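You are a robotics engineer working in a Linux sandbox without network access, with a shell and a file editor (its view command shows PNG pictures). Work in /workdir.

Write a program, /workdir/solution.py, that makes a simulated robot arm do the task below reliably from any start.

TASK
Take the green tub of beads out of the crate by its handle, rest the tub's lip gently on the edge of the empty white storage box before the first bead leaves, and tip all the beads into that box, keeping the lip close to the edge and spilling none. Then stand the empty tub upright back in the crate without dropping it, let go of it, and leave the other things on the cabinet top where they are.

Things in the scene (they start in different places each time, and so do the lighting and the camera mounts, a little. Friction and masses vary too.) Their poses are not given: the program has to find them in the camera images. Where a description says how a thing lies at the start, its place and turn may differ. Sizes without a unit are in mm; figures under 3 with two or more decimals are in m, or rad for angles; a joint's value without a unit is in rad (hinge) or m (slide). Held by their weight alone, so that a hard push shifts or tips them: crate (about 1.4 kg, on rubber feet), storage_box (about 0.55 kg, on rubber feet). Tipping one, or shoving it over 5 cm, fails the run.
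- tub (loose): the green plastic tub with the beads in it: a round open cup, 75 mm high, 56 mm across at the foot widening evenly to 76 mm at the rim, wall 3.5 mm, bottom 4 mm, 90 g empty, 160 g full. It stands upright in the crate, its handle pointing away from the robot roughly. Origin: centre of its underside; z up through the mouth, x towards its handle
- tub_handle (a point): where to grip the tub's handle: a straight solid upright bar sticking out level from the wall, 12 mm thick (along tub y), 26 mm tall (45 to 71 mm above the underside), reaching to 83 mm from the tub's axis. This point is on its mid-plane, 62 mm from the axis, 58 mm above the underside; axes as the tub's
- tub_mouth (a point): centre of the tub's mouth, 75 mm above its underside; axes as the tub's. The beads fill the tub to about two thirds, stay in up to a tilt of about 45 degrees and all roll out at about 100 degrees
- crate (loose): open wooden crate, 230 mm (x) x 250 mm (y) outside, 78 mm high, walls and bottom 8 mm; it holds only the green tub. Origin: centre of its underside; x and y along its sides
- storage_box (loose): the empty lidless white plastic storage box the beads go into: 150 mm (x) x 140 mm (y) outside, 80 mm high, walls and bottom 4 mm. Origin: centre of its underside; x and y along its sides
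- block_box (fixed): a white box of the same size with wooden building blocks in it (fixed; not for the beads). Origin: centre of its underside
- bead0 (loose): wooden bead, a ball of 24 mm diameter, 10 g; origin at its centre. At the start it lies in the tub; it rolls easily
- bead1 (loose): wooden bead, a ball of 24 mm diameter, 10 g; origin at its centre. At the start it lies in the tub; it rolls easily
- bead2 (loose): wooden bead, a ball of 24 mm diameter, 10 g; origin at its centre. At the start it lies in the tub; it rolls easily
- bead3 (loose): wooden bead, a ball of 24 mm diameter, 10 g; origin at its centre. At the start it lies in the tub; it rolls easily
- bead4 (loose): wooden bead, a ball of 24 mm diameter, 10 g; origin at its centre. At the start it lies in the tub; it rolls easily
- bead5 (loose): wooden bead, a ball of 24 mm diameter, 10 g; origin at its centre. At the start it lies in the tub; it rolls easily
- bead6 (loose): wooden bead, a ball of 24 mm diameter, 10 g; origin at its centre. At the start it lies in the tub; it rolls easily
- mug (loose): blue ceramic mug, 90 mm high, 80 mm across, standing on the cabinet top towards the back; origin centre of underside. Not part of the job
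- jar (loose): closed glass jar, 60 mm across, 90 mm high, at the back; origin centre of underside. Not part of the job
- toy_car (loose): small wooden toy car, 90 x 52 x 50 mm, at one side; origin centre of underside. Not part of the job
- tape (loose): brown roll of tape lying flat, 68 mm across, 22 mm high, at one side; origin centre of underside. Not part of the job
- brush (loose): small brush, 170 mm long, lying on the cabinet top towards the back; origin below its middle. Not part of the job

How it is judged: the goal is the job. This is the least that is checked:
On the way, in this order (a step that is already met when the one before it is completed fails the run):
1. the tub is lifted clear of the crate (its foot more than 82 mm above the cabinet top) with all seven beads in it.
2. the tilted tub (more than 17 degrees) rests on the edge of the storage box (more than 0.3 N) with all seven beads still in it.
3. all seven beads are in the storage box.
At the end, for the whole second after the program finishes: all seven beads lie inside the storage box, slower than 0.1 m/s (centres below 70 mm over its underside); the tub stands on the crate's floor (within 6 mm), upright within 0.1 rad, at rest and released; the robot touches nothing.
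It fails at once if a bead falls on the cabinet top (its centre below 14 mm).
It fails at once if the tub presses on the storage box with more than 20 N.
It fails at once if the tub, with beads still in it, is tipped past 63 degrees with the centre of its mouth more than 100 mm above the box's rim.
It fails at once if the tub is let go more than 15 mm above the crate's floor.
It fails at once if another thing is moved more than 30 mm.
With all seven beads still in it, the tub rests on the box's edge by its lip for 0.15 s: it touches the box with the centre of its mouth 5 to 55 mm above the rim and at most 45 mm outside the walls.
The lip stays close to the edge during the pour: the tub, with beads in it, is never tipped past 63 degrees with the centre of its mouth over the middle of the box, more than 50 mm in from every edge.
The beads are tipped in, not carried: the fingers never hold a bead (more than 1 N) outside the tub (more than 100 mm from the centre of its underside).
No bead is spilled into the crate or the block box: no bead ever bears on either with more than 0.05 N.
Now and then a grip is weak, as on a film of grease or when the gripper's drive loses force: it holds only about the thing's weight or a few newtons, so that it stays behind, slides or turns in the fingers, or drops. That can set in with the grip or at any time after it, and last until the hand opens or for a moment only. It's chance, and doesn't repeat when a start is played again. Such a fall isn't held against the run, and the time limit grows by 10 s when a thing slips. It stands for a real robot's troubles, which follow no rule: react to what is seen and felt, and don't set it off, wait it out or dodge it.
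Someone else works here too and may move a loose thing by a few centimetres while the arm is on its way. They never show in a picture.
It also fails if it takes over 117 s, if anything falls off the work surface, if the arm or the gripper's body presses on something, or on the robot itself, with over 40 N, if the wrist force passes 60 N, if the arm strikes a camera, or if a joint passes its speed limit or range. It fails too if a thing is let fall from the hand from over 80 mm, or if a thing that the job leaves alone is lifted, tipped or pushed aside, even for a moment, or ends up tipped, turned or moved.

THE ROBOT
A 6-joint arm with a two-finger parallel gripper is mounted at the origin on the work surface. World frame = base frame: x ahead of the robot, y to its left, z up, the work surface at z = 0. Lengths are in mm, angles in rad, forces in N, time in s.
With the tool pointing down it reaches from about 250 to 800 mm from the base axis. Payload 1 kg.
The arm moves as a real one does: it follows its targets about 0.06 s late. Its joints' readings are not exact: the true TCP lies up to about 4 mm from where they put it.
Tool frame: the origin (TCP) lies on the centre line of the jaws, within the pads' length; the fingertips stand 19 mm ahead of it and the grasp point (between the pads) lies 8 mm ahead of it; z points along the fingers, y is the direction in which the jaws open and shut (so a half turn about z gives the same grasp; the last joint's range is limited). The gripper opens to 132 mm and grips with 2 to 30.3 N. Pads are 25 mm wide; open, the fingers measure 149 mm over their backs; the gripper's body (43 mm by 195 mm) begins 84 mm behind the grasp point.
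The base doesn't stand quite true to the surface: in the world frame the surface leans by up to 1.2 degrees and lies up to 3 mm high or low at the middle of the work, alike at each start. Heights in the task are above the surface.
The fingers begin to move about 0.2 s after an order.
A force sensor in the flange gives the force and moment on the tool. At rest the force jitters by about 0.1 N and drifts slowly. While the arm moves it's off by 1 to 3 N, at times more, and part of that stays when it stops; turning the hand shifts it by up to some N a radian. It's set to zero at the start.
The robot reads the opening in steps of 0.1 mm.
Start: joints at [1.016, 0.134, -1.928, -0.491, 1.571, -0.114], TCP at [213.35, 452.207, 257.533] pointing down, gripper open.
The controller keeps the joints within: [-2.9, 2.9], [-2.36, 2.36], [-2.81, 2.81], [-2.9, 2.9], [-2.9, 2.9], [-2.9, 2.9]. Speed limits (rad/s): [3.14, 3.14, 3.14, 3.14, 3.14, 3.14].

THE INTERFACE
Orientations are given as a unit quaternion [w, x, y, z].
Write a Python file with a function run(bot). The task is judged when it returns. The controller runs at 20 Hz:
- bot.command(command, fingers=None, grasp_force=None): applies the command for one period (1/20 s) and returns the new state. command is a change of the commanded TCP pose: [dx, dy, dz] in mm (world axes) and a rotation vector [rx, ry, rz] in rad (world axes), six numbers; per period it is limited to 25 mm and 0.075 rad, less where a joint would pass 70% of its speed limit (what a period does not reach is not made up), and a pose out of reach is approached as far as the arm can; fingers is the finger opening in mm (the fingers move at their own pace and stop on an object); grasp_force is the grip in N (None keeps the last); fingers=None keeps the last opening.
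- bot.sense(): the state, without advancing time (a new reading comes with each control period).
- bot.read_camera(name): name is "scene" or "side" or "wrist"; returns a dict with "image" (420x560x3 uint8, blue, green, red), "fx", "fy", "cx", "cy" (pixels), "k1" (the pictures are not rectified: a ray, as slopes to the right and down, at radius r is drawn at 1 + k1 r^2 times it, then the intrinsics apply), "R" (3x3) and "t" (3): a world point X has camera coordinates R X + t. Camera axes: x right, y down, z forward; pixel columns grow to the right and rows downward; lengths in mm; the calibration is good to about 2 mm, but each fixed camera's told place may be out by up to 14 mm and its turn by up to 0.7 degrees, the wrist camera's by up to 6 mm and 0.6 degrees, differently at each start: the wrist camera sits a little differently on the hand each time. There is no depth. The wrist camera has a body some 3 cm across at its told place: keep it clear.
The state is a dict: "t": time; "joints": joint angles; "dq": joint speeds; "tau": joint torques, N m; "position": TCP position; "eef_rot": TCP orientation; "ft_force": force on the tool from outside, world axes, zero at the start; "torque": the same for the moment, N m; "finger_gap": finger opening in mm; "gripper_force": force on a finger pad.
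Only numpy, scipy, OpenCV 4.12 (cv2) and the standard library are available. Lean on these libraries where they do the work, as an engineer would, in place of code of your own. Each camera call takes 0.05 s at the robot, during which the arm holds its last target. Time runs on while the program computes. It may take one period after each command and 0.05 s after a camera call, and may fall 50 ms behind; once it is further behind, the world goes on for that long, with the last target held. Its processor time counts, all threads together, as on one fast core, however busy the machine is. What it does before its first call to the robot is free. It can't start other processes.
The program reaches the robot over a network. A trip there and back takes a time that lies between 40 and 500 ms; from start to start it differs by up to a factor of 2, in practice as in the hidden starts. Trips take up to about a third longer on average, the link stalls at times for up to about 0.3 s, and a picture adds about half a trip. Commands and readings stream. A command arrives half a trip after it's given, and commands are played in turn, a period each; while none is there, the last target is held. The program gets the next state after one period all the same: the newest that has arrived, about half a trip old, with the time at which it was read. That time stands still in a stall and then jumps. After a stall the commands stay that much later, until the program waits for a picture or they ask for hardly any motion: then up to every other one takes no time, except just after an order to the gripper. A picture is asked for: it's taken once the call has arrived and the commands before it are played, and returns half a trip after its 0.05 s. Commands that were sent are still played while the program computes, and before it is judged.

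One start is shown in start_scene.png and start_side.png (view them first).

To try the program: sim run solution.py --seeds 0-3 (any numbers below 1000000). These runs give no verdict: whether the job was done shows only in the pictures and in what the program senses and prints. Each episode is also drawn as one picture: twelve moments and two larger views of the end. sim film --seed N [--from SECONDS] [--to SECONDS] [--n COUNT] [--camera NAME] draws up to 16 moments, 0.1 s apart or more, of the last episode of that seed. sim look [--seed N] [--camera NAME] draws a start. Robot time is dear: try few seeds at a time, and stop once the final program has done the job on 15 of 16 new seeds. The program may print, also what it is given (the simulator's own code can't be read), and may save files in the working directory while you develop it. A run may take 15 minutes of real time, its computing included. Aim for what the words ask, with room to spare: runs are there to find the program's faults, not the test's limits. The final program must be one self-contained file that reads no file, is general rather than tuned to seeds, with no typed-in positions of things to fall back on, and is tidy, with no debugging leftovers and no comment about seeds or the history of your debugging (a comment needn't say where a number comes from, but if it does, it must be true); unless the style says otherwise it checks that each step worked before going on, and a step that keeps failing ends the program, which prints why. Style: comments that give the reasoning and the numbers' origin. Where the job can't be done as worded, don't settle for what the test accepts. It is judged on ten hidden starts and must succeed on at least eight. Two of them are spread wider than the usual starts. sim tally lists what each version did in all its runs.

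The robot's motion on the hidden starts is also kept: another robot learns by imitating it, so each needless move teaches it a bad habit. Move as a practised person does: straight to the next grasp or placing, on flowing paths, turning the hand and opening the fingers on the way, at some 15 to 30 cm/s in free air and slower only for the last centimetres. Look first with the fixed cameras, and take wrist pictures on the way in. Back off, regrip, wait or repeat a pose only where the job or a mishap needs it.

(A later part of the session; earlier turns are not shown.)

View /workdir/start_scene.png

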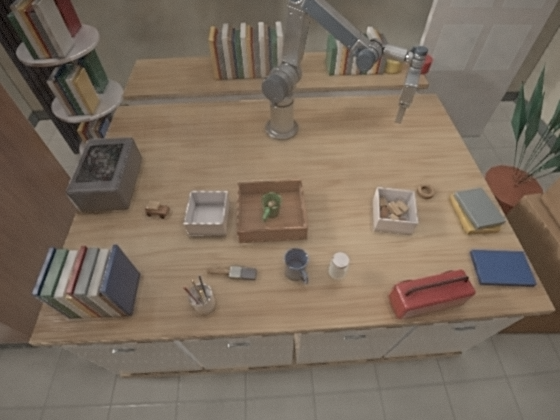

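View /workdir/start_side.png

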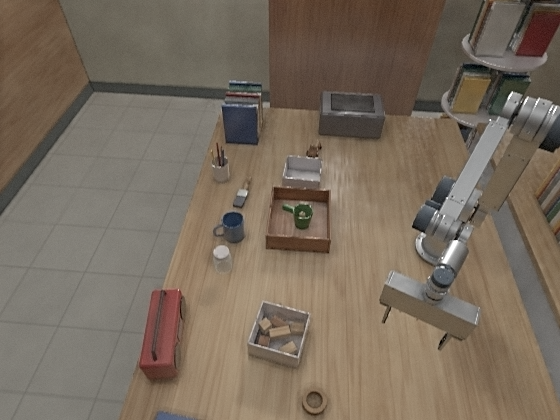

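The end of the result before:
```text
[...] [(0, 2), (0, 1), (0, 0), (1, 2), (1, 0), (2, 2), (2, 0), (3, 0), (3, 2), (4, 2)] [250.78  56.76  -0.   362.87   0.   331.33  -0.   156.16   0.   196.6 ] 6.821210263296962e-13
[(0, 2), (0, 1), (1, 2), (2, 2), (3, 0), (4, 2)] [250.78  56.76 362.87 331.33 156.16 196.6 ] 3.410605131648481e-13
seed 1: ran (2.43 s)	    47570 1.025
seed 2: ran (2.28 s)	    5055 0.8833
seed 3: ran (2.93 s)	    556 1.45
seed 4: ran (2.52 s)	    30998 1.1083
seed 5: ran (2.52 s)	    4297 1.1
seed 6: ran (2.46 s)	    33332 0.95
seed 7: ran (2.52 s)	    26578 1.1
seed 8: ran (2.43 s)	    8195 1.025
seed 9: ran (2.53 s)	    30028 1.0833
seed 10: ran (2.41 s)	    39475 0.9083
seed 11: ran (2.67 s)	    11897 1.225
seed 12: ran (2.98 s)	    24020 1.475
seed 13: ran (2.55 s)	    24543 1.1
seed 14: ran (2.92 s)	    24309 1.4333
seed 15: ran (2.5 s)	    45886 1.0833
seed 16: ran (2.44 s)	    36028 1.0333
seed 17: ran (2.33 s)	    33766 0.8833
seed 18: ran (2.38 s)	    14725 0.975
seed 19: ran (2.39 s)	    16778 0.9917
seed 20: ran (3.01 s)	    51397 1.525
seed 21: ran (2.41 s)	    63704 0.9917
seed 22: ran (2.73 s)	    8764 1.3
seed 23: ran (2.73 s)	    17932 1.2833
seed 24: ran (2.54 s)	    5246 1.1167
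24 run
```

```bash
cd /workdir/data; i=1; for k in 47570 5055 556 30998 4297 33332 26578 8195 30028 39475 11897 24020 24543 24309 45886 36028 33766 14725 16778 51397 63704 8764 17932 5246; do mv snap_$k.pkl s$i.pkl; i=$((i+1)); done; cd ..; cat > dev/b.py <<'E'
import pickle,numpy as np,cv2
from scipy.spatial.transform import Rotation as Ro
np.set_printoptions(precision=3,suppress=True,linewidth=200)
ws=[];sc=[]
for i in range(1,25):
    p=pickle.load(open(f'data/s{i}.pkl','rb'));c=p['wrist'];s=p['state']
    R=Ro.from_quat(np.roll(s['eef_rot'],-1));Rc=np.array(c['R']);C=-Rc.T@np.array(c['t'])
    print(i,R.inv().apply(C-s['position']),(R.inv()*Ro.from_matrix(Rc.T)).as_euler('zyx',degrees=True),round(c['fx'],1),round(c['cx'],1),round(c['cy'],1),round(c['k1'],3),s['finger_gap'],s['joints'])
    ws.append(c['image']);sc.append(p)
t=[np.hstack([w[230:400,20:150],w[230:400,390:520]]) for w in ws[:6]]
cv2.imwrite('pics/m.png',cv2.resize(np.vstack([np.hstack(t[:2]),np.hstack(t[2:4]),np.hstack(t[4:])]),None,fx=3,fy=3,interpolation=cv2.INTER_NEAREST))
rows=[]
for i in (0,4,5,11):
    r=[]
    for n,sl in(('scene',np.s_[130:310,100:440]),('side',np.s_[110:410,150:410])):
        im=sc[i][n]['image'][sl]
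        if n=='side': im=cv2.resize(np.rot90(im).copy(),(208,180))
        L=np.log(im.astype(np.float32)+8);w=L[...,2]-L[...,0]
        r+=[im,cv2.cvtColor(np.clip(w*300,0,255).astype(np.uint8),cv2.COLOR_GRAY2BGR)]
    rows.append(np.hstack(r))
cv2.imwrite('pics/m2.png',cv2.resize(np.vstack(rows),None,fx=1.7,fy=1.7))
E
python3 dev/b.py
```

View /workdir/pics/m.png

View /workdir/pics/m2.png

```text
1 [  66.391    8.441 -136.564] [ 90.04  -13.959   0.012] 374.3 278.1 210.3 -0.063 131.775 [ 1.016  0.134 -1.929 -0.491  1.571 -0.114]
2 [  66.396    8.449 -136.568] [ 90.043 -13.958   0.013] 374.3 278.1 210.3 -0.063 131.775 [ 1.016  0.134 -1.929 -0.491  1.571 -0.114]
3 [  66.393    8.431 -136.579] [ 90.04  -13.958   0.012] 374.3 278.1 210.3 -0.063 131.775 [ 1.016  0.134 -1.929 -0.491  1.571 -0.114]
4 [  66.391    8.439 -136.567] [ 90.04  -13.96    0.012] 374.3 278.1 210.3 -0.063 131.775 [ 1.016  0.134 -1.929 -0.491  1.571 -0.114]
5 [  66.395    8.437 -136.563] [ 90.04  -13.959   0.012] 374.3 278.1 210.3 -0.063 131.775 [ 1.016  0.134 -1.929 -0.491  1.571 -0.114]
6 [  66.393    8.451 -136.584] [ 90.042 -13.958   0.012] 374.3 278.1 210.3 -0.063 131.775 [ 1.016  0.134 -1.929 -0.491  1.571 -0.114]
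7 [  66.391    8.448 -136.583] [ 90.041 -13.957   0.012] 374.3 278.1 210.3 -0.063 131.775 [ 1.016  0.134 -1.929 -0.491  1.571 -0.114]
8 [  66.392    8.439 -136.578] [ 90.041 -13.958   0.012] 374.3 278.1 210.3 -0.063 131.775 [ 1.016  0.134 -1.929 -0.491  1.571 -0.114]
9 [  66.395    8.443 -136.568] [ 90.041 -13.958   0.013] 374.3 278.1 210.3 -0.063 131.775 [ 1.016  0.134 -1.929 -0.491  1.571 -0.114]
10 [  66.393    8.446 -136.573] [ 90.042 -13.958   0.012] 374.3 278.1 210.3 -0.063 131.775 [ 1.016  0.134 -1.929 -0.491  1.571 -0.114]
11 [  66.393    8.448 -136.569] [ 90.042 -13.958   0.015] 374.3 278.1 210.3 -0.063 131.775 [ 1.016  0.134 -1.929 -0.491  1.571 -0.114]
12 [  66.389    8.448 -136.573] [ 90.041 -13.958   0.012] 374.3 278.1 210.3 -0.063 131.775 [ 1.016  0.134 -1.929 -0.491  1.571 -0.114]
13 [  66.391    8.439 -136.574] [ 90.041 -13.957   0.013] 374.3 278.1 210.3 -0.063 131.775 [ 1.016  0.134 -1.929 -0.491  1.571 -0.114]
14 [  66.39     8.453 -136.554] [ 90.042 -13.96    0.012] 374.3 278.1 210.3 -0.063 131.775 [ 1.016  0.134 -1.929 -0.491  1.571 -0.114]
15 [  66.394    8.45  -136.57 ] [ 90.042 -13.959   0.013] 374.3 278.1 210.3 -0.063 131.775 [ 1.016  0.134 -1.929 -0.491  1.571 -0.114]
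16 [  66.395    8.436 -136.574] [ 90.041 -13.958   0.012] 374.3 278.1 210.3 -0.063 131.775 [ 1.016  0.134 -1.929 -0.491  1.571 -0.114]
17 [  66.398    8.424 -136.578] [ 90.04  -13.957   0.012] 374.3 278.1 210.3 -0.063 131.775 [ 1.016  0.134 -1.929 -0.491  1.571 -0.114]
18 [  66.396    8.437 -136.567] [ 90.04  -13.959   0.013] 374.3 278.1 210.3 -0.063 131.775 [ 1.016  0.134 -1.929 -0.491  1.571 -0.114]
19 [  66.393    8.421 -136.564] [ 90.038 -13.959   0.012] 374.3 278.1 210.3 -0.063 131.775 [ 1.016  0.134 -1.929 -0.491  1.571 -0.114]
20 [  66.393    8.441 -136.584] [ 90.041 -13.957   0.013] 374.3 278.1 210.3 -0.063 131.775 [ 1.016  0.134 -1.929 -0.491  1.571 -0.114]
21 [  66.393    8.447 -136.559] [ 90.041 -13.959   0.012] 374.3 278.1 210.3 -0.063 131.775 [ 1.016  0.134 -1.929 -0.491  1.571 -0.114]
22 [  66.389    8.448 -136.569] [ 90.04  -13.958   0.012] 374.3 278.1 210.3 -0.063 131.775 [ 1.016  0.134 -1.929 -0.491  1.571 -0.114]
23 [  66.397    8.433 -136.566] [ 90.041 -13.959   0.013] 374.3 278.1 210.3 -0.063 131.775 [ 1.016  0.134 -1.929 -0.491  1.571 -0.114]
24 [  66.392    8.444 -136.571] [ 90.04  -13.958   0.012] 374.3 278.1 210.3 -0.063 131.775 [ 1.016  0.134 -1.929 -0.491  1.571 -0.114]
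```

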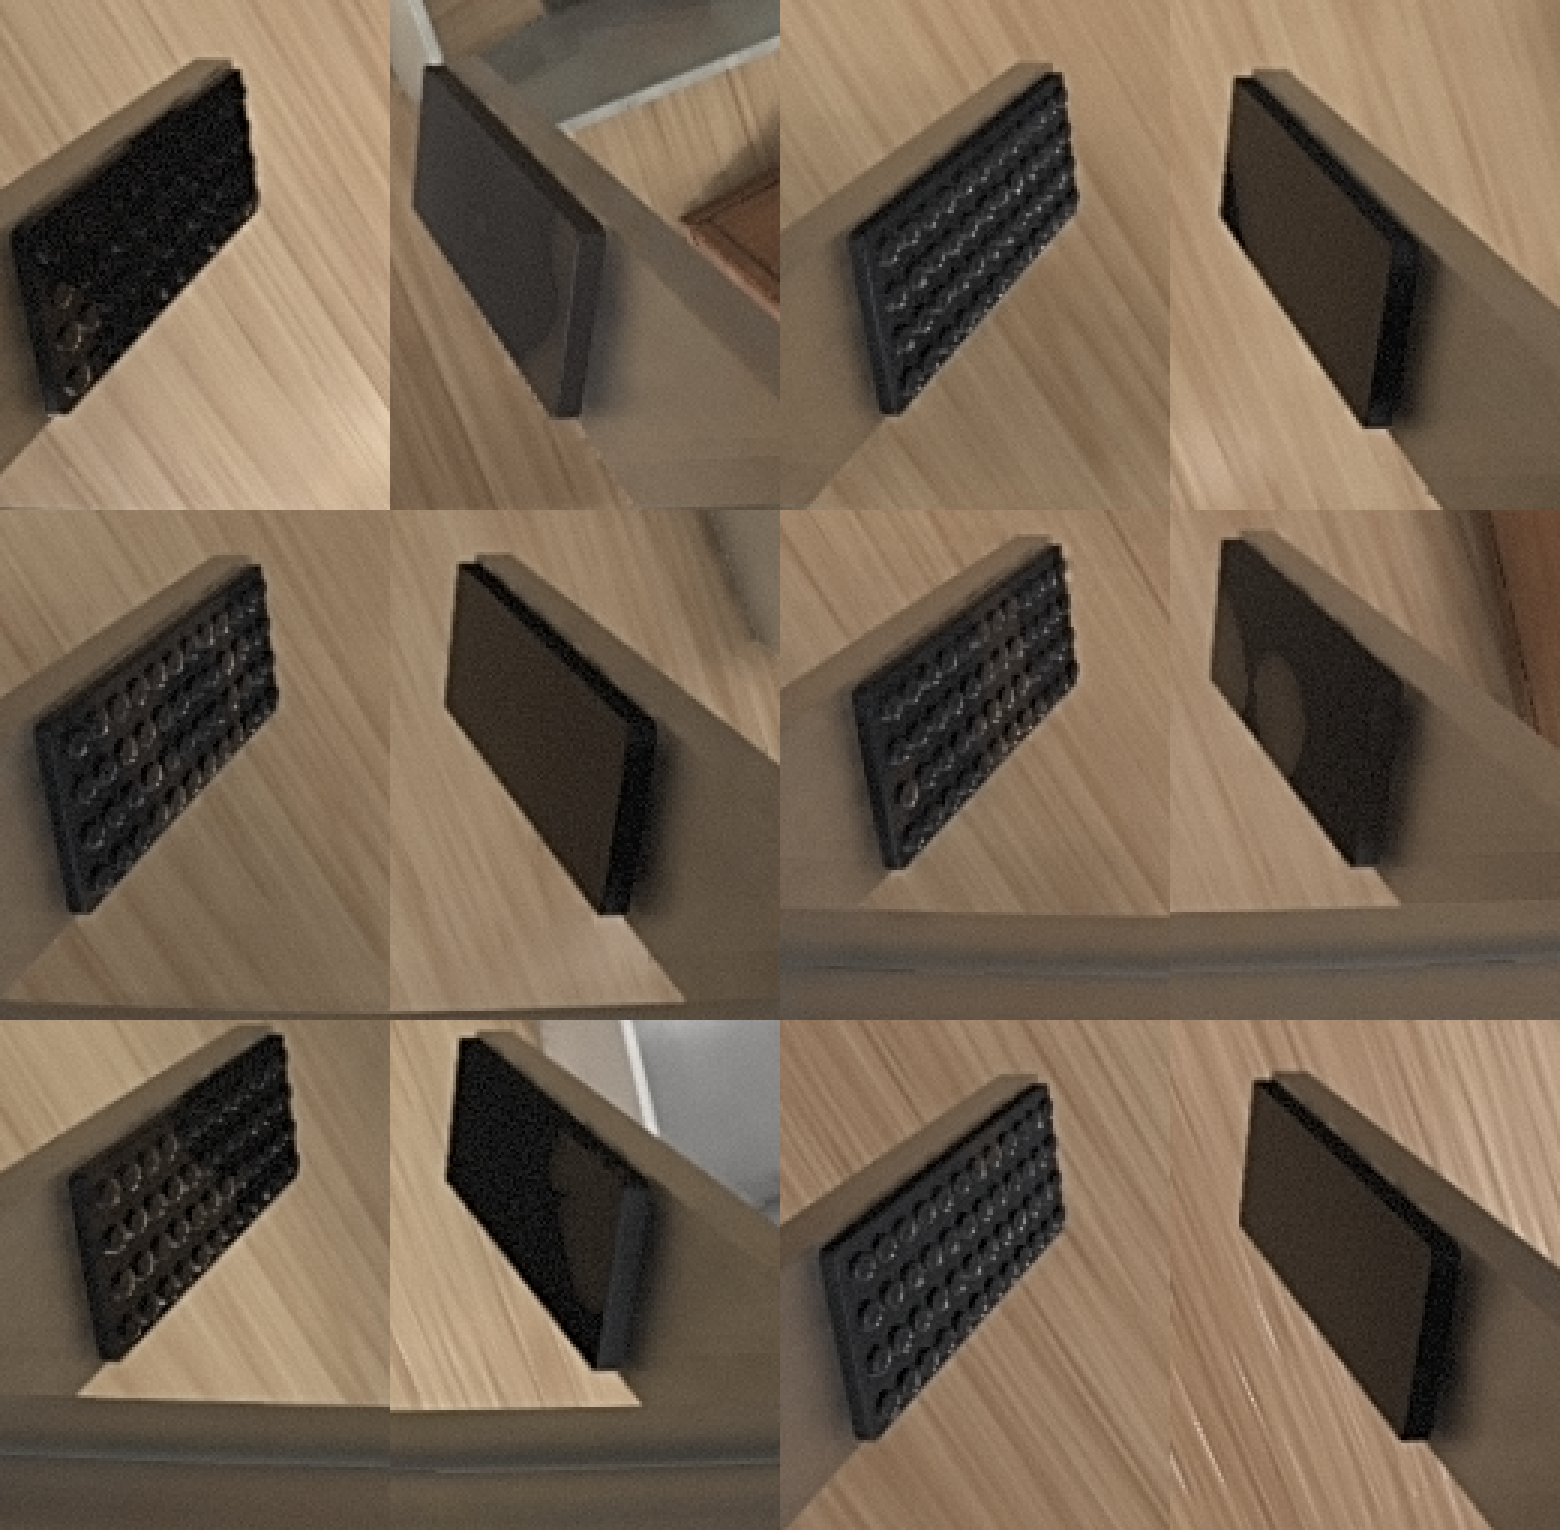

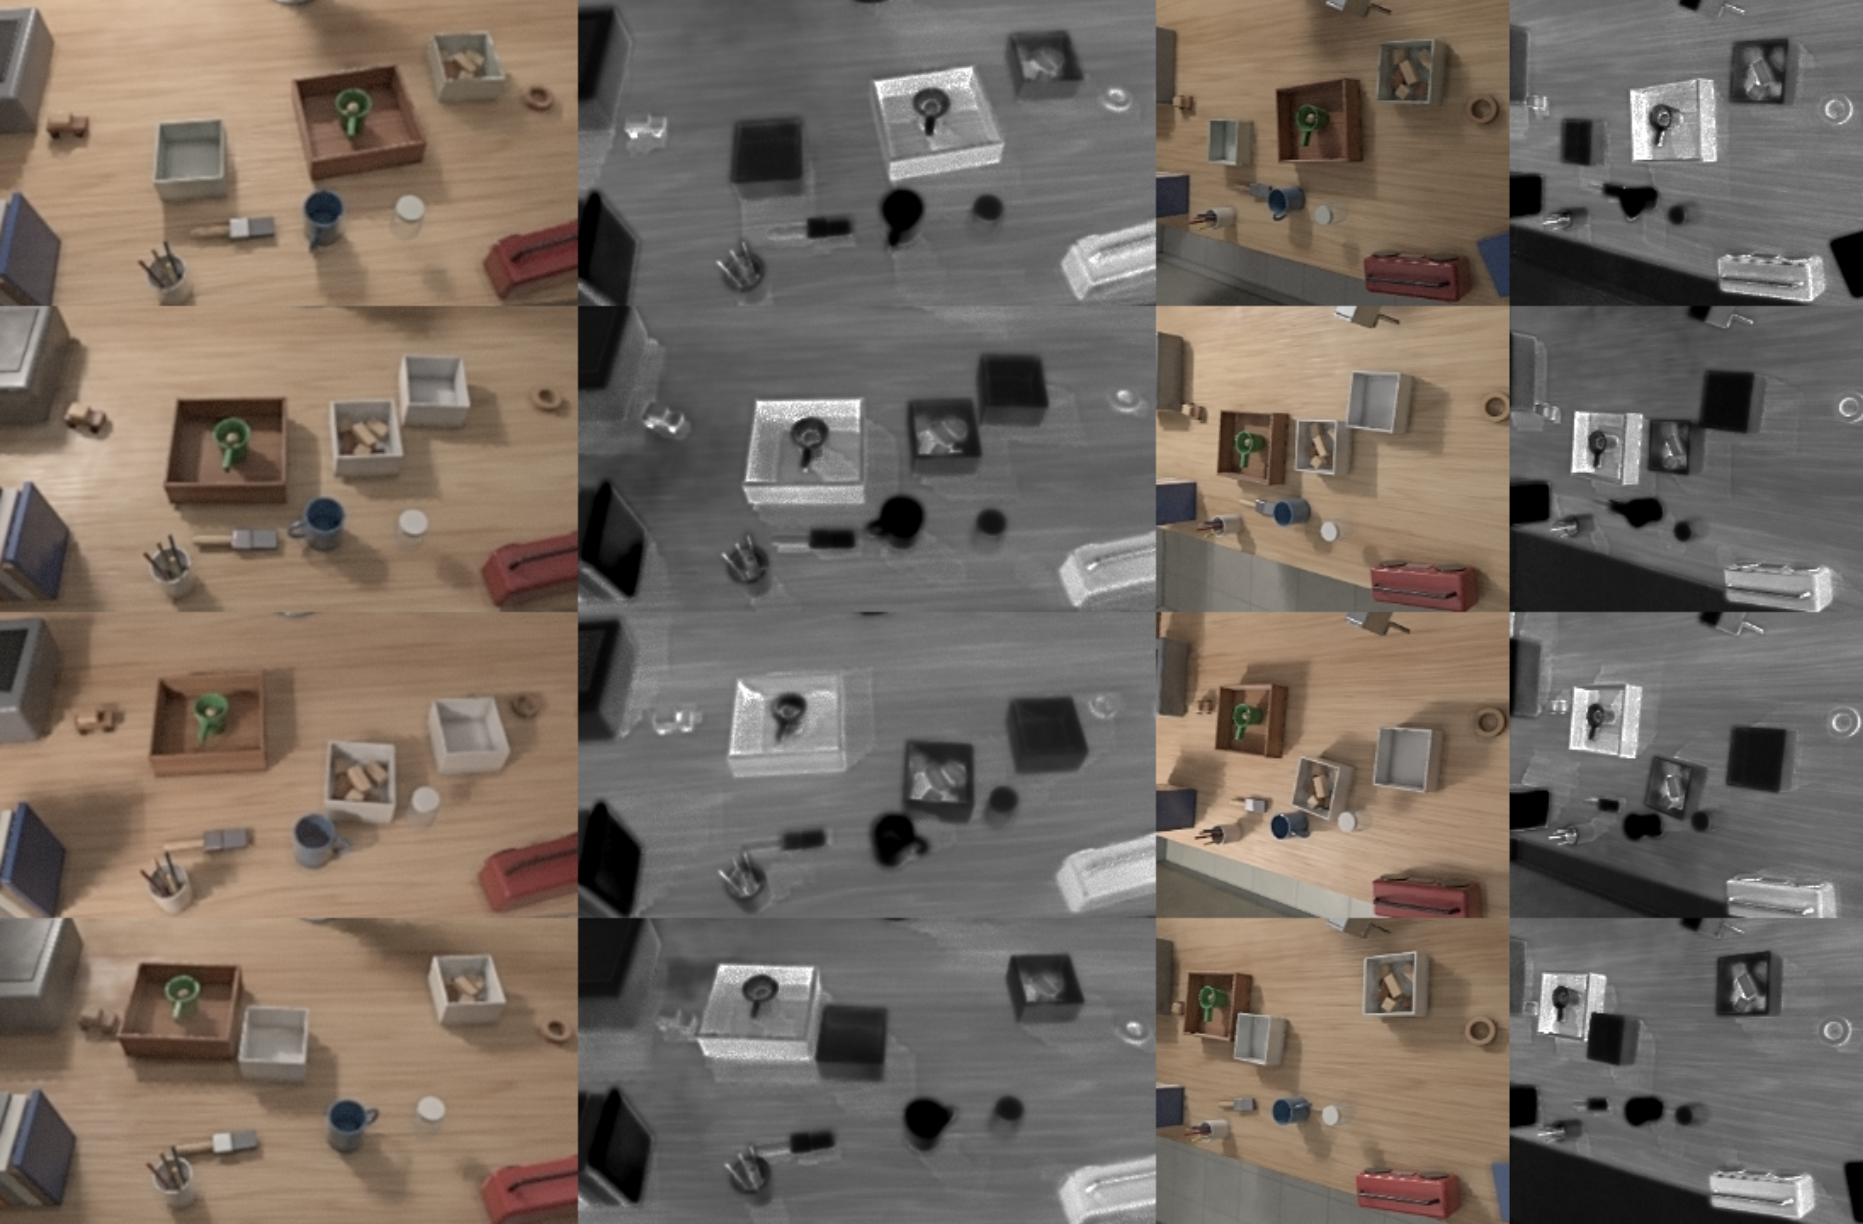

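```bash
cd /workdir; cat > dev/p1.py <<'E'
import itertools
import cv2
import numpy as np
from scipy.interpolate import BSpline
from scipy.ndimage import gaussian_filter1d, map_coordinates
from scipy.optimize import least_squares
from scipy.spatial.transform import Rotation

cv2.setNumThreads(1)
rad = np.radians
inv = np.linalg.inv

def pose(x=0., y=0., z=0., yaw=0., tilt=0., roll=0.):
    T = np.eye(4)
    T[:3, :3] = Rotation.from_euler("ZXY", [yaw, roll, -tilt]).as_matrix()
    T[:3, 3] = x, y, z
    return T

def coords(T):
    yaw, roll, pitch = Rotation.from_matrix(T[:3, :3]).as_euler("ZXY")
    return np.array([*T[:3, 3], yaw, -pitch, roll])

def apply(T, points):
    return np.asarray(points) @ T[:3, :3].T + T[:3, 3]

def block(xs, ys, zs):
    return np.array(list(itertools.product(xs, ys, zs)), float)

def ring(radius, z, n=36):
    a = np.arange(n) * 2 * np.pi / n
    return np.c_[radius * np.cos(a), radius * np.sin(a), np.full(n, z)]

TUB = [np.vstack([ring(28, 0), ring(38, 75)]), block((34, 83), (-6, 6), (45, 71))]
BOX = [block((-75, 75), (-70, 70), (0, 80))]
CRATE = [block((-115, 115), (-125, 125), (0, 78))]

class View:
    def __init__(self, shot):
        self.image = shot["image"]
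        self.f = np.array([shot["fx"], shot["fy"]])
        self.c = np.array([shot["cx"], shot["cy"]])
        self.k1 = shot["k1"]
        self.T = np.eye(4)
        self.T[:3, :3], self.T[:3, 3] = shot["R"], shot["t"]
        b, g, r = cv2.split(np.log(self.image.astype(np.float32) + 8))
        self.warm = cv2.GaussianBlur(r - b, (0, 0), 0.7)
        self.green = cv2.GaussianBlur(g - r, (0, 0), 0.7)
        self.light = (b + g + r) / 3

    def project(self, points):
        p = apply(self.T, points)
        s = p[..., :2] / np.maximum(p[..., 2:], 20)
        r2 = np.minimum((s * s).sum(-1, keepdims=True), 2)
        return s * (1 + self.k1 * r2) * self.f + self.c

    def on_plane(self, pixel, z):
        s = d = (np.asarray(pixel) - self.c) / self.f
        for _ in range(4):
            s = d / (1 + self.k1 * (s @ s))
        eye = inv(self.T)
        ray = eye[:3, :3] @ [*s, 1]
        return eye[:3, 3] + ray * (z - eye[2, 3]) / ray[2]

    def mask(self, solids, grow=0):
        m = np.zeros(self.light.shape, np.uint8)
        for s in solids:
            cv2.fillConvexPoly(m, cv2.convexHull(np.round(self.project(s)).astype(np.int32)), 1)
        return cv2.dilate(m, np.ones((2 * grow + 1,) * 2, np.uint8))

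def sample(image, pixels, outside=0.):
    return map_coordinates(image, [pixels[..., 1], pixels[..., 0]], order=1, cval=outside, output=float)

def outline(view, solids, T, spacing):
    hulls = []
    for s in solids:
        px = view.project(apply(T, s)).astype(np.float32)
        order = cv2.convexHull(px, returnPoints=False)[:, 0]
        hulls.append((s[order], px[order]))
    points, normals = [], []
    for corners, px in hulls:
        edge = np.roll(px, -1, 0) - px
        length = np.linalg.norm(edge, axis=1) + 1e-6
        ends = np.cumsum(length)
        along = np.arange(spacing / 2, ends[-1], spacing)
        i = np.searchsorted(ends, along)
        u = 1 - (ends[i] - along) / length[i]
        p = corners[i] + u[:, None] * (np.roll(corners, -1, 0) - corners)[i]
        n = edge[i, ::-1] * [1, -1] / length[i, None]
        keep = np.ones(len(p), bool)
        for _, other in hulls:
            if other is not px:
                keep &= np.array([cv2.pointPolygonTest(other, tuple(q), True) < -2 for q in view.project(apply(T, p))])
        points.append(p[keep]); normals.append(n[keep])
    return np.vstack(points), np.vstack(normals)

def nudge(T, d):
    D = np.eye(4)
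    D[:3, :3], D[:3, 3] = Rotation.from_rotvec(d[3:]).as_matrix(), d[:3]
    return T @ D

def fit(view, feature, solids, T0, sigma, step, reaches, hidden=None, prior=None, spacing=4):
    sigma = np.asarray(sigma, float)
    d = np.zeros(6)
    if hidden is None:
        hidden = np.zeros(feature.shape, np.uint8)
    for reach in reaches:
        T = nudge(T0, d * sigma)
        points, normals = outline(view, solids, T, spacing)
        px = view.project(apply(T, points))
        offsets = np.arange(-reach - 2, reach + 2.1, 0.5)
        scan = px[:, None] + offsets[:, None] * normals[:, None]
        blocked = sample(hidden, scan, 1) > 0
        drop = -8 * gaussian_filter1d(sample(feature, scan), 2, order=1, mode="nearest")
        drop[cv2.dilate(blocked.astype(np.uint8), np.ones((1, 9), np.uint8)) > 0] = 0
        k = 4 + np.argmax(drop[:, 4:-4] * (1 - 0.4 * (offsets[4:-4] / reach) ** 2), 1)
        a, b, c = (drop[np.arange(len(k)), k + j] for j in (-1, 0, 1))
        shift = offsets[k] + 0.25 * np.clip((a - c) / np.minimum(a - 2 * b + c, -1e-9), -2, 2)
        seen = b > step
        visible = ~blocked[:, len(offsets) // 2 - 4:len(offsets) // 2 + 5].any(1)
        if seen.sum() < 10:
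            return T, 0., 0
        p, n, target = points[seen], normals[seen], (px + shift[:, None] * normals)[seen]
        scale = max(0.7, reach / 4)
        def miss(d):
            return ((view.project(apply(nudge(T0, d * sigma), p)) - target) * n).sum(1)
        def residual(d):
            e = miss(d) / scale
            return np.r_[np.sign(e) * np.sqrt(np.log1p(e * e)), d]
        d = least_squares(residual, d, method="lm", x_scale=1., ftol=1e-3, max_nfev=70).x
    good = (np.abs(miss(d)) < 1.5).sum()
    return nudge(T0, d * sigma), good / max(visible.sum(), 1), good

def search(view, feature, solids, T0, xs, ys, yaws, gap, hidden=None, spacing=8):
    """score grid"""
    best = []
    shifts = block(xs, ys, [0])
    feature = feature if hidden is None else np.where(hidden, np.nan, feature)
    scores = []
    for yaw in yaws:
        T = T0 @ pose(yaw=yaw)
        points, normals = outline(view, solids, T, spacing)
        px = view.project(apply(T, points) + shifts[:, None])
        contrast = sample(feature, px - gap * normals, np.nan) - sample(feature, px + gap * normals, np.nan)
        scores.append(np.nansum(contrast, 1) / np.maximum(np.isfinite(contrast).sum(1), 0.4 * len(points)))
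    return np.array(scores), shifts

def draw(im, view, solids, T, col=(0,0,255), k=1):
    p, n = outline(view, solids, T, 3)
    for q in view.project(apply(T, p)):
        cv2.circle(im, tuple(np.round((q+.5)*k-.5).astype(int)), 1 if k>1 else 0, col, -1)
E
cat > dev/c.py <<'E'
import pickle,sys,time;sys.path.insert(0,'dev')
from p1 import *
np.set_printoptions(precision=2,suppress=True,linewidth=200)
def pads(g,L,t,zt=19,w=12.5): return [block((-w,w),(s*g/2,s*(g/2+t)),(zt-L,zt)) for s in(-1,1)]
V=[]
for i in range(1,25):
    p=pickle.load(open(f'data/s{i}.pkl','rb'));s=p['state']
    T=np.eye(4);T[:3,:3]=Rotation.from_quat(np.roll(s['eef_rot'],-1)).as_matrix();T[:3,3]=s['position']
    V.append((View(p['wrist']),T,s['finger_gap']))
def run(L,t,show=False,dg=0,w=12.5):
    D=[];Q=[];ims=[]
    for v,T,g in V:
        P=pads(g+dg,L,t,w=w)
        F,q,n=fit(v,-v.light,P,T,[4,4,4,.006,.006,.006],.25,(20,10,4,2))
        D.append(np.r_[(inv(T)@F)[:3,3],np.degrees(Rotation.from_matrix((inv(T)@F)[:3,:3]).as_rotvec())]);Q.append(q)
        im=cv2.resize(v.image,None,fx=2,fy=2);draw(im,v,P,F,k=2);ims.append(np.hstack([im[460:800,40:300],im[460:800,780:1040]]))
    D=np.array(D);print(L,t,dg,w,np.mean(Q).round(3),np.min(Q).round(2),D.mean(0),D.std(0))
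    if show: print(np.c_[D,Q]);cv2.imwrite('pics/m.png',np.vstack([np.hstack(ims[i:i+3]) for i in (0,3,6,9)]))
for L in (40,44,46,48,50): run(L,3)
for t in (2,2.5,3.5,4): run(46,t)
for w in (12,13): run(46,3,w=w)
run(46,3,True)
E
python3 dev/c.py
```

View /workdir/pics/m.png

```text
40 3 0 12.5 0.523 0.44 [-0.94  0.05 -3.53  0.18 -0.07 -0.1 ] [2.78 2.17 2.37 0.19 0.16 0.37]
44 3 0 12.5 0.513 0.41 [-1.01  0.28 -3.86  0.31 -0.09 -0.  ] [2.61 2.05 2.36 0.22 0.19 0.3 ]
46 3 0 12.5 0.509 0.42 [-0.82  0.18 -4.36  0.2  -0.13 -0.12] [2.54 1.97 2.44 0.37 0.19 0.37]
48 3 0 12.5 0.554 0.42 [-0.76  0.1  -3.95  0.12 -0.15 -0.23] [2.64 2.26 2.55 0.37 0.25 0.35]
50 3 0 12.5 0.611 0.53 [-0.92  0.22 -2.52  0.49 -0.19 -0.11] [2.65 2.25 2.81 0.22 0.2  0.26]
46 2 0 12.5 0.576 0.49 [-0.2   0.31 -4.22  0.36 -0.2  -0.04] [2.68 2.08 2.31 0.28 0.19 0.26]
46 2.5 0 12.5 0.539 0.48 [-0.45  0.2  -4.44  0.33 -0.15 -0.02] [2.65 2.12 2.55 0.3  0.2  0.35]
46 3.5 0 12.5 0.516 0.47 [-0.89  0.09 -4.47  0.14 -0.12 -0.27] [2.46 2.22 2.44 0.46 0.19 0.48]
46 4 0 12.5 0.533 0.43 [-1.37  0.01 -4.2   0.05 -0.16 -0.44] [2.61 2.25 2.41 0.37 0.23 0.44]
46 3 0 12 0.58 0.49 [-0.31  0.11 -4.69  0.21 -0.14 -0.07] [2.63 2.12 2.23 0.45 0.17 0.29]
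46 3 0 13 0.52 0.47 [-1.11  0.26 -4.26  0.2  -0.12 -0.14] [2.54 2.17 2.37 0.54 0.21 0.44]
46 3 0 12.5 0.509 0.42 [-0.82  0.18 -4.36  0.2  -0.13 -0.12] [2.54 1.97 2.44 0.37 0.19 0.37]
[[-2.66 -2.64 -5.14  0.49 -0.15 -0.49  0.5 ]
 [-4.14  2.15 -3.5  -0.1  -0.02  0.09  0.48]
 [-0.39  0.73 -8.14 -0.29 -0.19 -0.35  0.52]
 [ 0.6   0.69 -0.91  0.07 -0.18 -0.57  0.48]
 [ 5.24  0.25 -0.83 -0.91  0.03  0.2   0.58]
 [-0.84  2.56 -6.29  0.77 -0.2   0.03  0.54]
 [-0.81 -1.03 -6.85  0.07 -0.19 -0.33  0.47]
 [-1.66 -0.36 -4.72  0.57 -0.36  0.4   0.51]
 [-0.42  2.95 -3.48  0.35  0.2  -0.08  0.52]
 [-3.46 -2.38 -1.2   0.58 -0.18 -0.35  0.48]
 [-4.8   2.57 -3.19  0.37 -0.41 -0.56  0.49]
 [ 2.15  0.81 -8.48  0.23 -0.06 -0.14  0.49]
 [-0.61  2.67 -6.62  0.05  0.18 -0.61  0.48]
 [-3.2   1.52 -2.92  0.12 -0.19 -0.77  0.55]
 [ 0.08 -4.01 -2.42  0.16 -0.38  0.43  0.42]
 [-2.05 -1.71 -7.03 -0.34  0.11  0.36  0.49]
 [ 2.76 -0.37 -6.01  0.16 -0.17  0.21  0.51]
 [-4.17  1.4  -4.85 -0.16 -0.39  0.08  0.46]
 [-2.03 -2.63 -2.07  0.32  0.09  0.15  0.52]
 [-0.52  0.8  -4.47  0.52 -0.34 -0.32  0.52]
 [ 1.78  0.98 -6.79  0.56 -0.32 -0.69  0.5 ]
 [-2.62  1.43  0.07  0.49  0.14 -0.13  0.57]
 [-1.92  1.03 -6.91  0.16 -0.37  0.15  0.6 ]
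 [ 4.07 -3.07 -1.98  0.63  0.12  0.47  0.53]]
```

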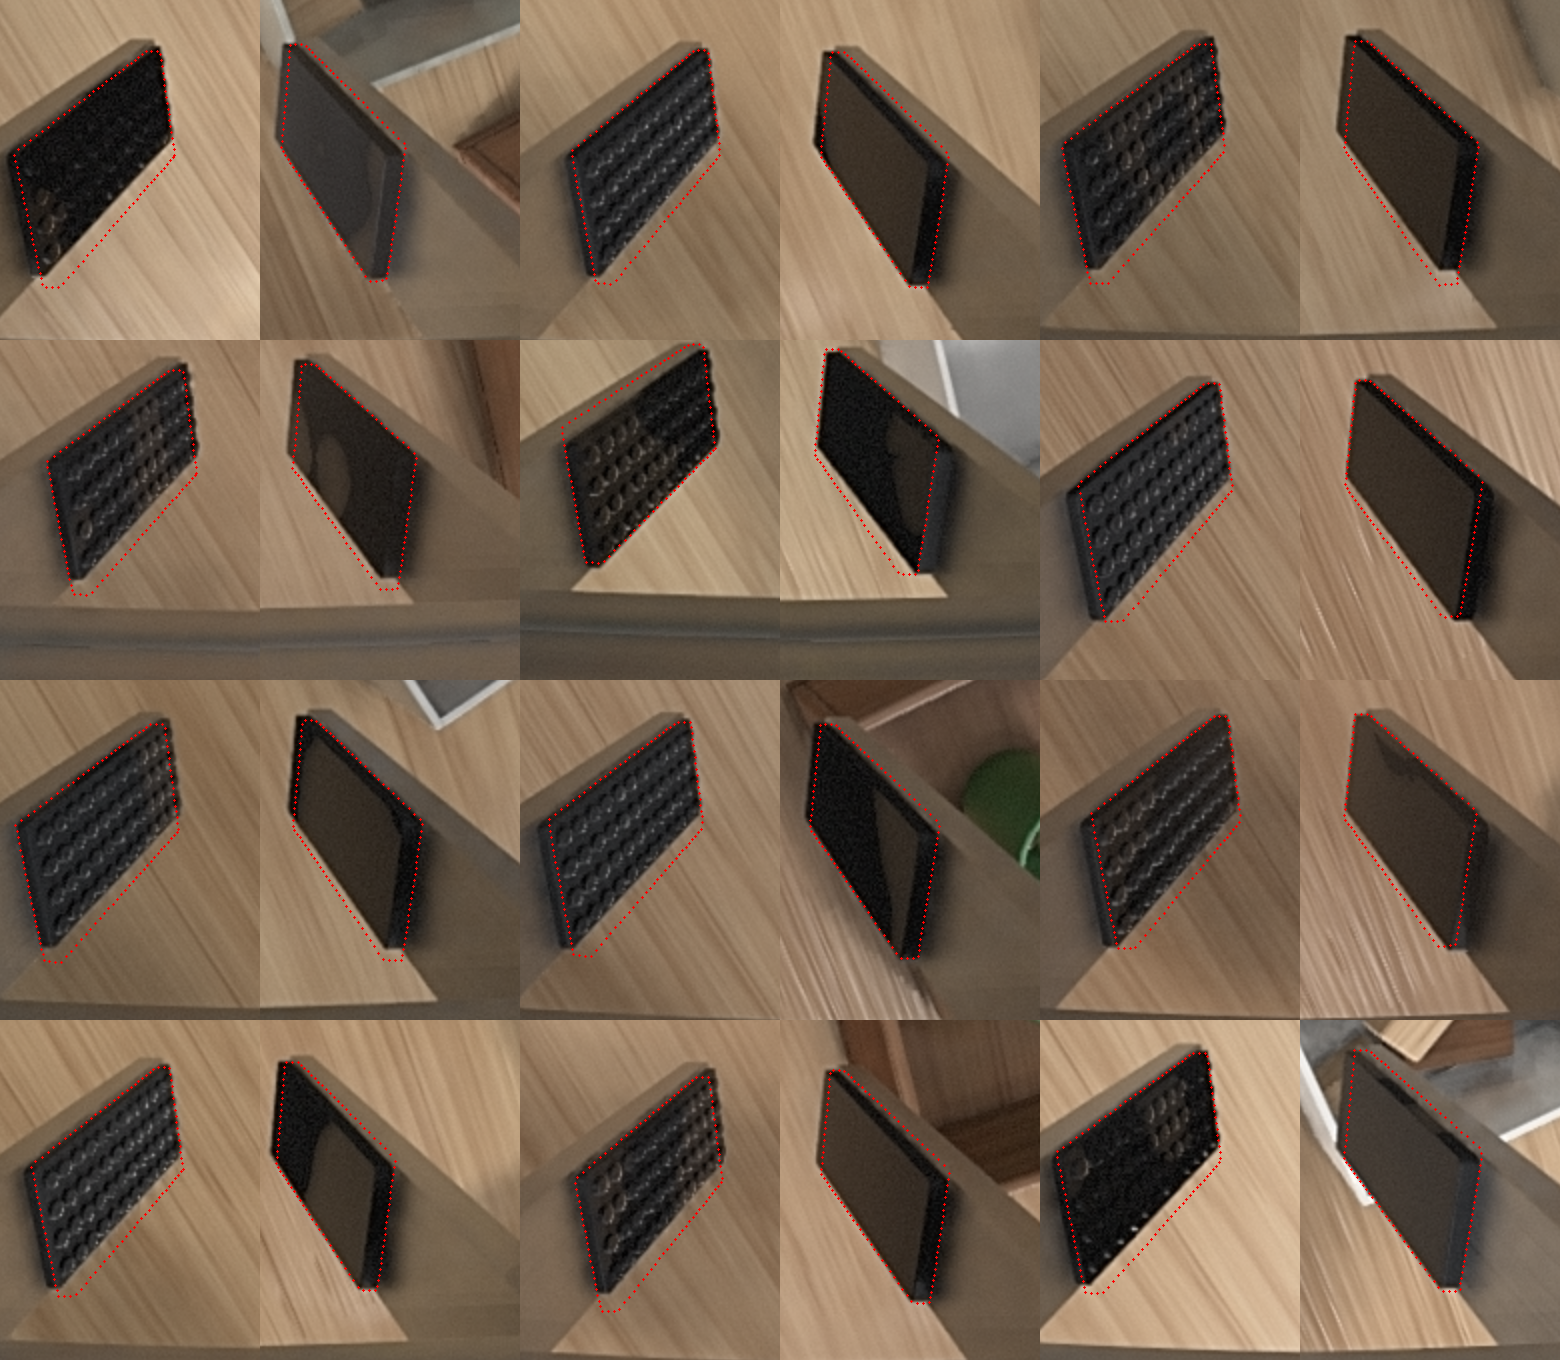

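```bash
cd /workdir; sed -i '/^for L in/,$d' dev/c.py; cat >> dev/c.py <<'E'
for w in (10.7,11,11.4):
  for L in (48,50,52): run(L,3,w=w)
for t in (2.3,2.6,3.3): run(50,t,w=11)
for dg in (-1,1): run(50,3,w=11,dg=dg)
run(50,3,True,w=11)
E
python3 dev/c.py
```

```text
48 3 0 10.7 0.747 0.66 [ 0.34 -0.01 -4.4  -0.09  0.01  0.12] [2.57 2.22 2.72 0.24 0.17 0.24]
50 3 0 10.7 0.832 0.69 [ 0.38  0.21 -2.64  0.37 -0.1   0.28] [2.55 2.29 2.59 0.22 0.16 0.2 ]
52 3 0 10.7 0.774 0.65 [ 0.4   0.21 -0.87 -0.34  0.06  0.19] [2.55 2.28 2.61 0.26 0.2  0.24]
48 3 0 11 0.856 0.72 [ 0.32 -0.01 -4.3  -0.12  0.07  0.17] [2.53 2.24 2.58 0.21 0.17 0.27]
50 3 0 11 0.92 0.77 [ 0.3   0.14 -2.63  0.27 -0.01  0.31] [2.53 2.28 2.61 0.2  0.16 0.23]
52 3 0 11 0.846 0.75 [ 0.26  0.16 -0.8  -0.31 -0.12  0.22] [2.54 2.29 2.6  0.21 0.17 0.25]
48 3 0 11.4 0.796 0.71 [ 0.33 -0.04 -4.27  0.03 -0.03  0.16] [2.52 2.26 2.61 0.19 0.18 0.26]
50 3 0 11.4 0.821 0.7 [ 0.18  0.18 -2.57  0.31 -0.    0.27] [2.48 2.26 2.61 0.23 0.16 0.24]
52 3 0 11.4 0.736 0.64 [ 0.04  0.15 -0.78 -0.36 -0.37  0.09] [2.52 2.28 2.61 0.27 0.24 0.3 ]
50 2.3 0 11 0.855 0.75 [ 0.69  0.13 -3.36  0.41 -0.26  0.18] [2.54 2.21 2.75 0.28 0.21 0.3 ]
50 2.6 0 11 0.901 0.74 [ 0.47  0.11 -2.99  0.42 -0.2   0.27] [2.53 2.25 2.76 0.26 0.19 0.31]
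50 3.3 0 11 0.871 0.76 [ 0.16  0.11 -2.25  0.09  0.05  0.26] [2.53 2.3  2.6  0.23 0.15 0.25]
50 3 -1 11 0.866 0.76 [ 0.79  0.19 -3.4   0.11 -0.02  0.28] [2.5  2.26 2.59 0.21 0.16 0.23]
50 3 1 11 0.925 0.76 [-0.19  0.09 -1.81  0.4  -0.09  0.33] [2.55 2.29 2.63 0.21 0.17 0.22]
50 3 0 11 0.92 0.77 [ 0.3   0.14 -2.63  0.27 -0.01  0.31] [2.53 2.28 2.61 0.2  0.16 0.23]
[[-1.55 -3.41 -2.44  0.5  -0.08  0.18  0.89]
 [-3.5   1.51 -0.64  0.09 -0.04  0.59  0.97]
 [ 1.09  0.84 -4.07  0.52 -0.05  0.25  0.97]
 [ 2.    0.65  3.06  0.42 -0.01 -0.06  0.93]
 [ 5.16  2.25  0.74  0.29 -0.    0.57  0.86]
 [ 0.49  2.45 -5.88  0.48 -0.04  0.2   0.98]
 [ 0.52 -1.05 -2.98  0.09 -0.21 -0.06  0.91]
 [-0.66 -1.39 -2.72 -0.   -0.12  0.57  0.95]
 [ 0.88  3.1  -3.12  0.39  0.21  0.36  0.93]
 [-2.59 -3.3   1.38  0.24  0.06 -0.03  0.92]
 [-3.82  2.43  0.6   0.03 -0.07  0.49  0.92]
 [ 2.7   0.25 -5.39  0.55 -0.1   0.51  0.95]
 [ 0.65  3.71 -4.18  0.23  0.08  0.46  0.95]
 [-1.88  1.89 -2.42  0.38  0.17  0.24  0.78]
 [ 1.64 -4.82 -5.37  0.42 -0.26  0.31  0.92]
 [-2.43 -0.61 -4.49 -0.08 -0.01  0.31  0.77]
 [ 4.24 -0.44 -5.56 -0.1  -0.01  0.47  0.95]
 [-2.58  1.53 -5.58  0.29  0.03  0.6   0.88]
 [-0.58 -2.47 -1.37  0.2   0.34  0.62  0.9 ]
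 [ 1.05  0.88 -4.02  0.44 -0.16  0.17  0.91]
 [ 2.63  0.8  -3.07 -0.02  0.01  0.21  0.97]
 [-1.26  1.25  0.52  0.2   0.27 -0.04  0.97]
 [-0.62  1.28 -6.43  0.26 -0.35  0.58  1.  ]
 [ 5.57 -3.92  0.42  0.6   0.19  0.05  0.89]]
```

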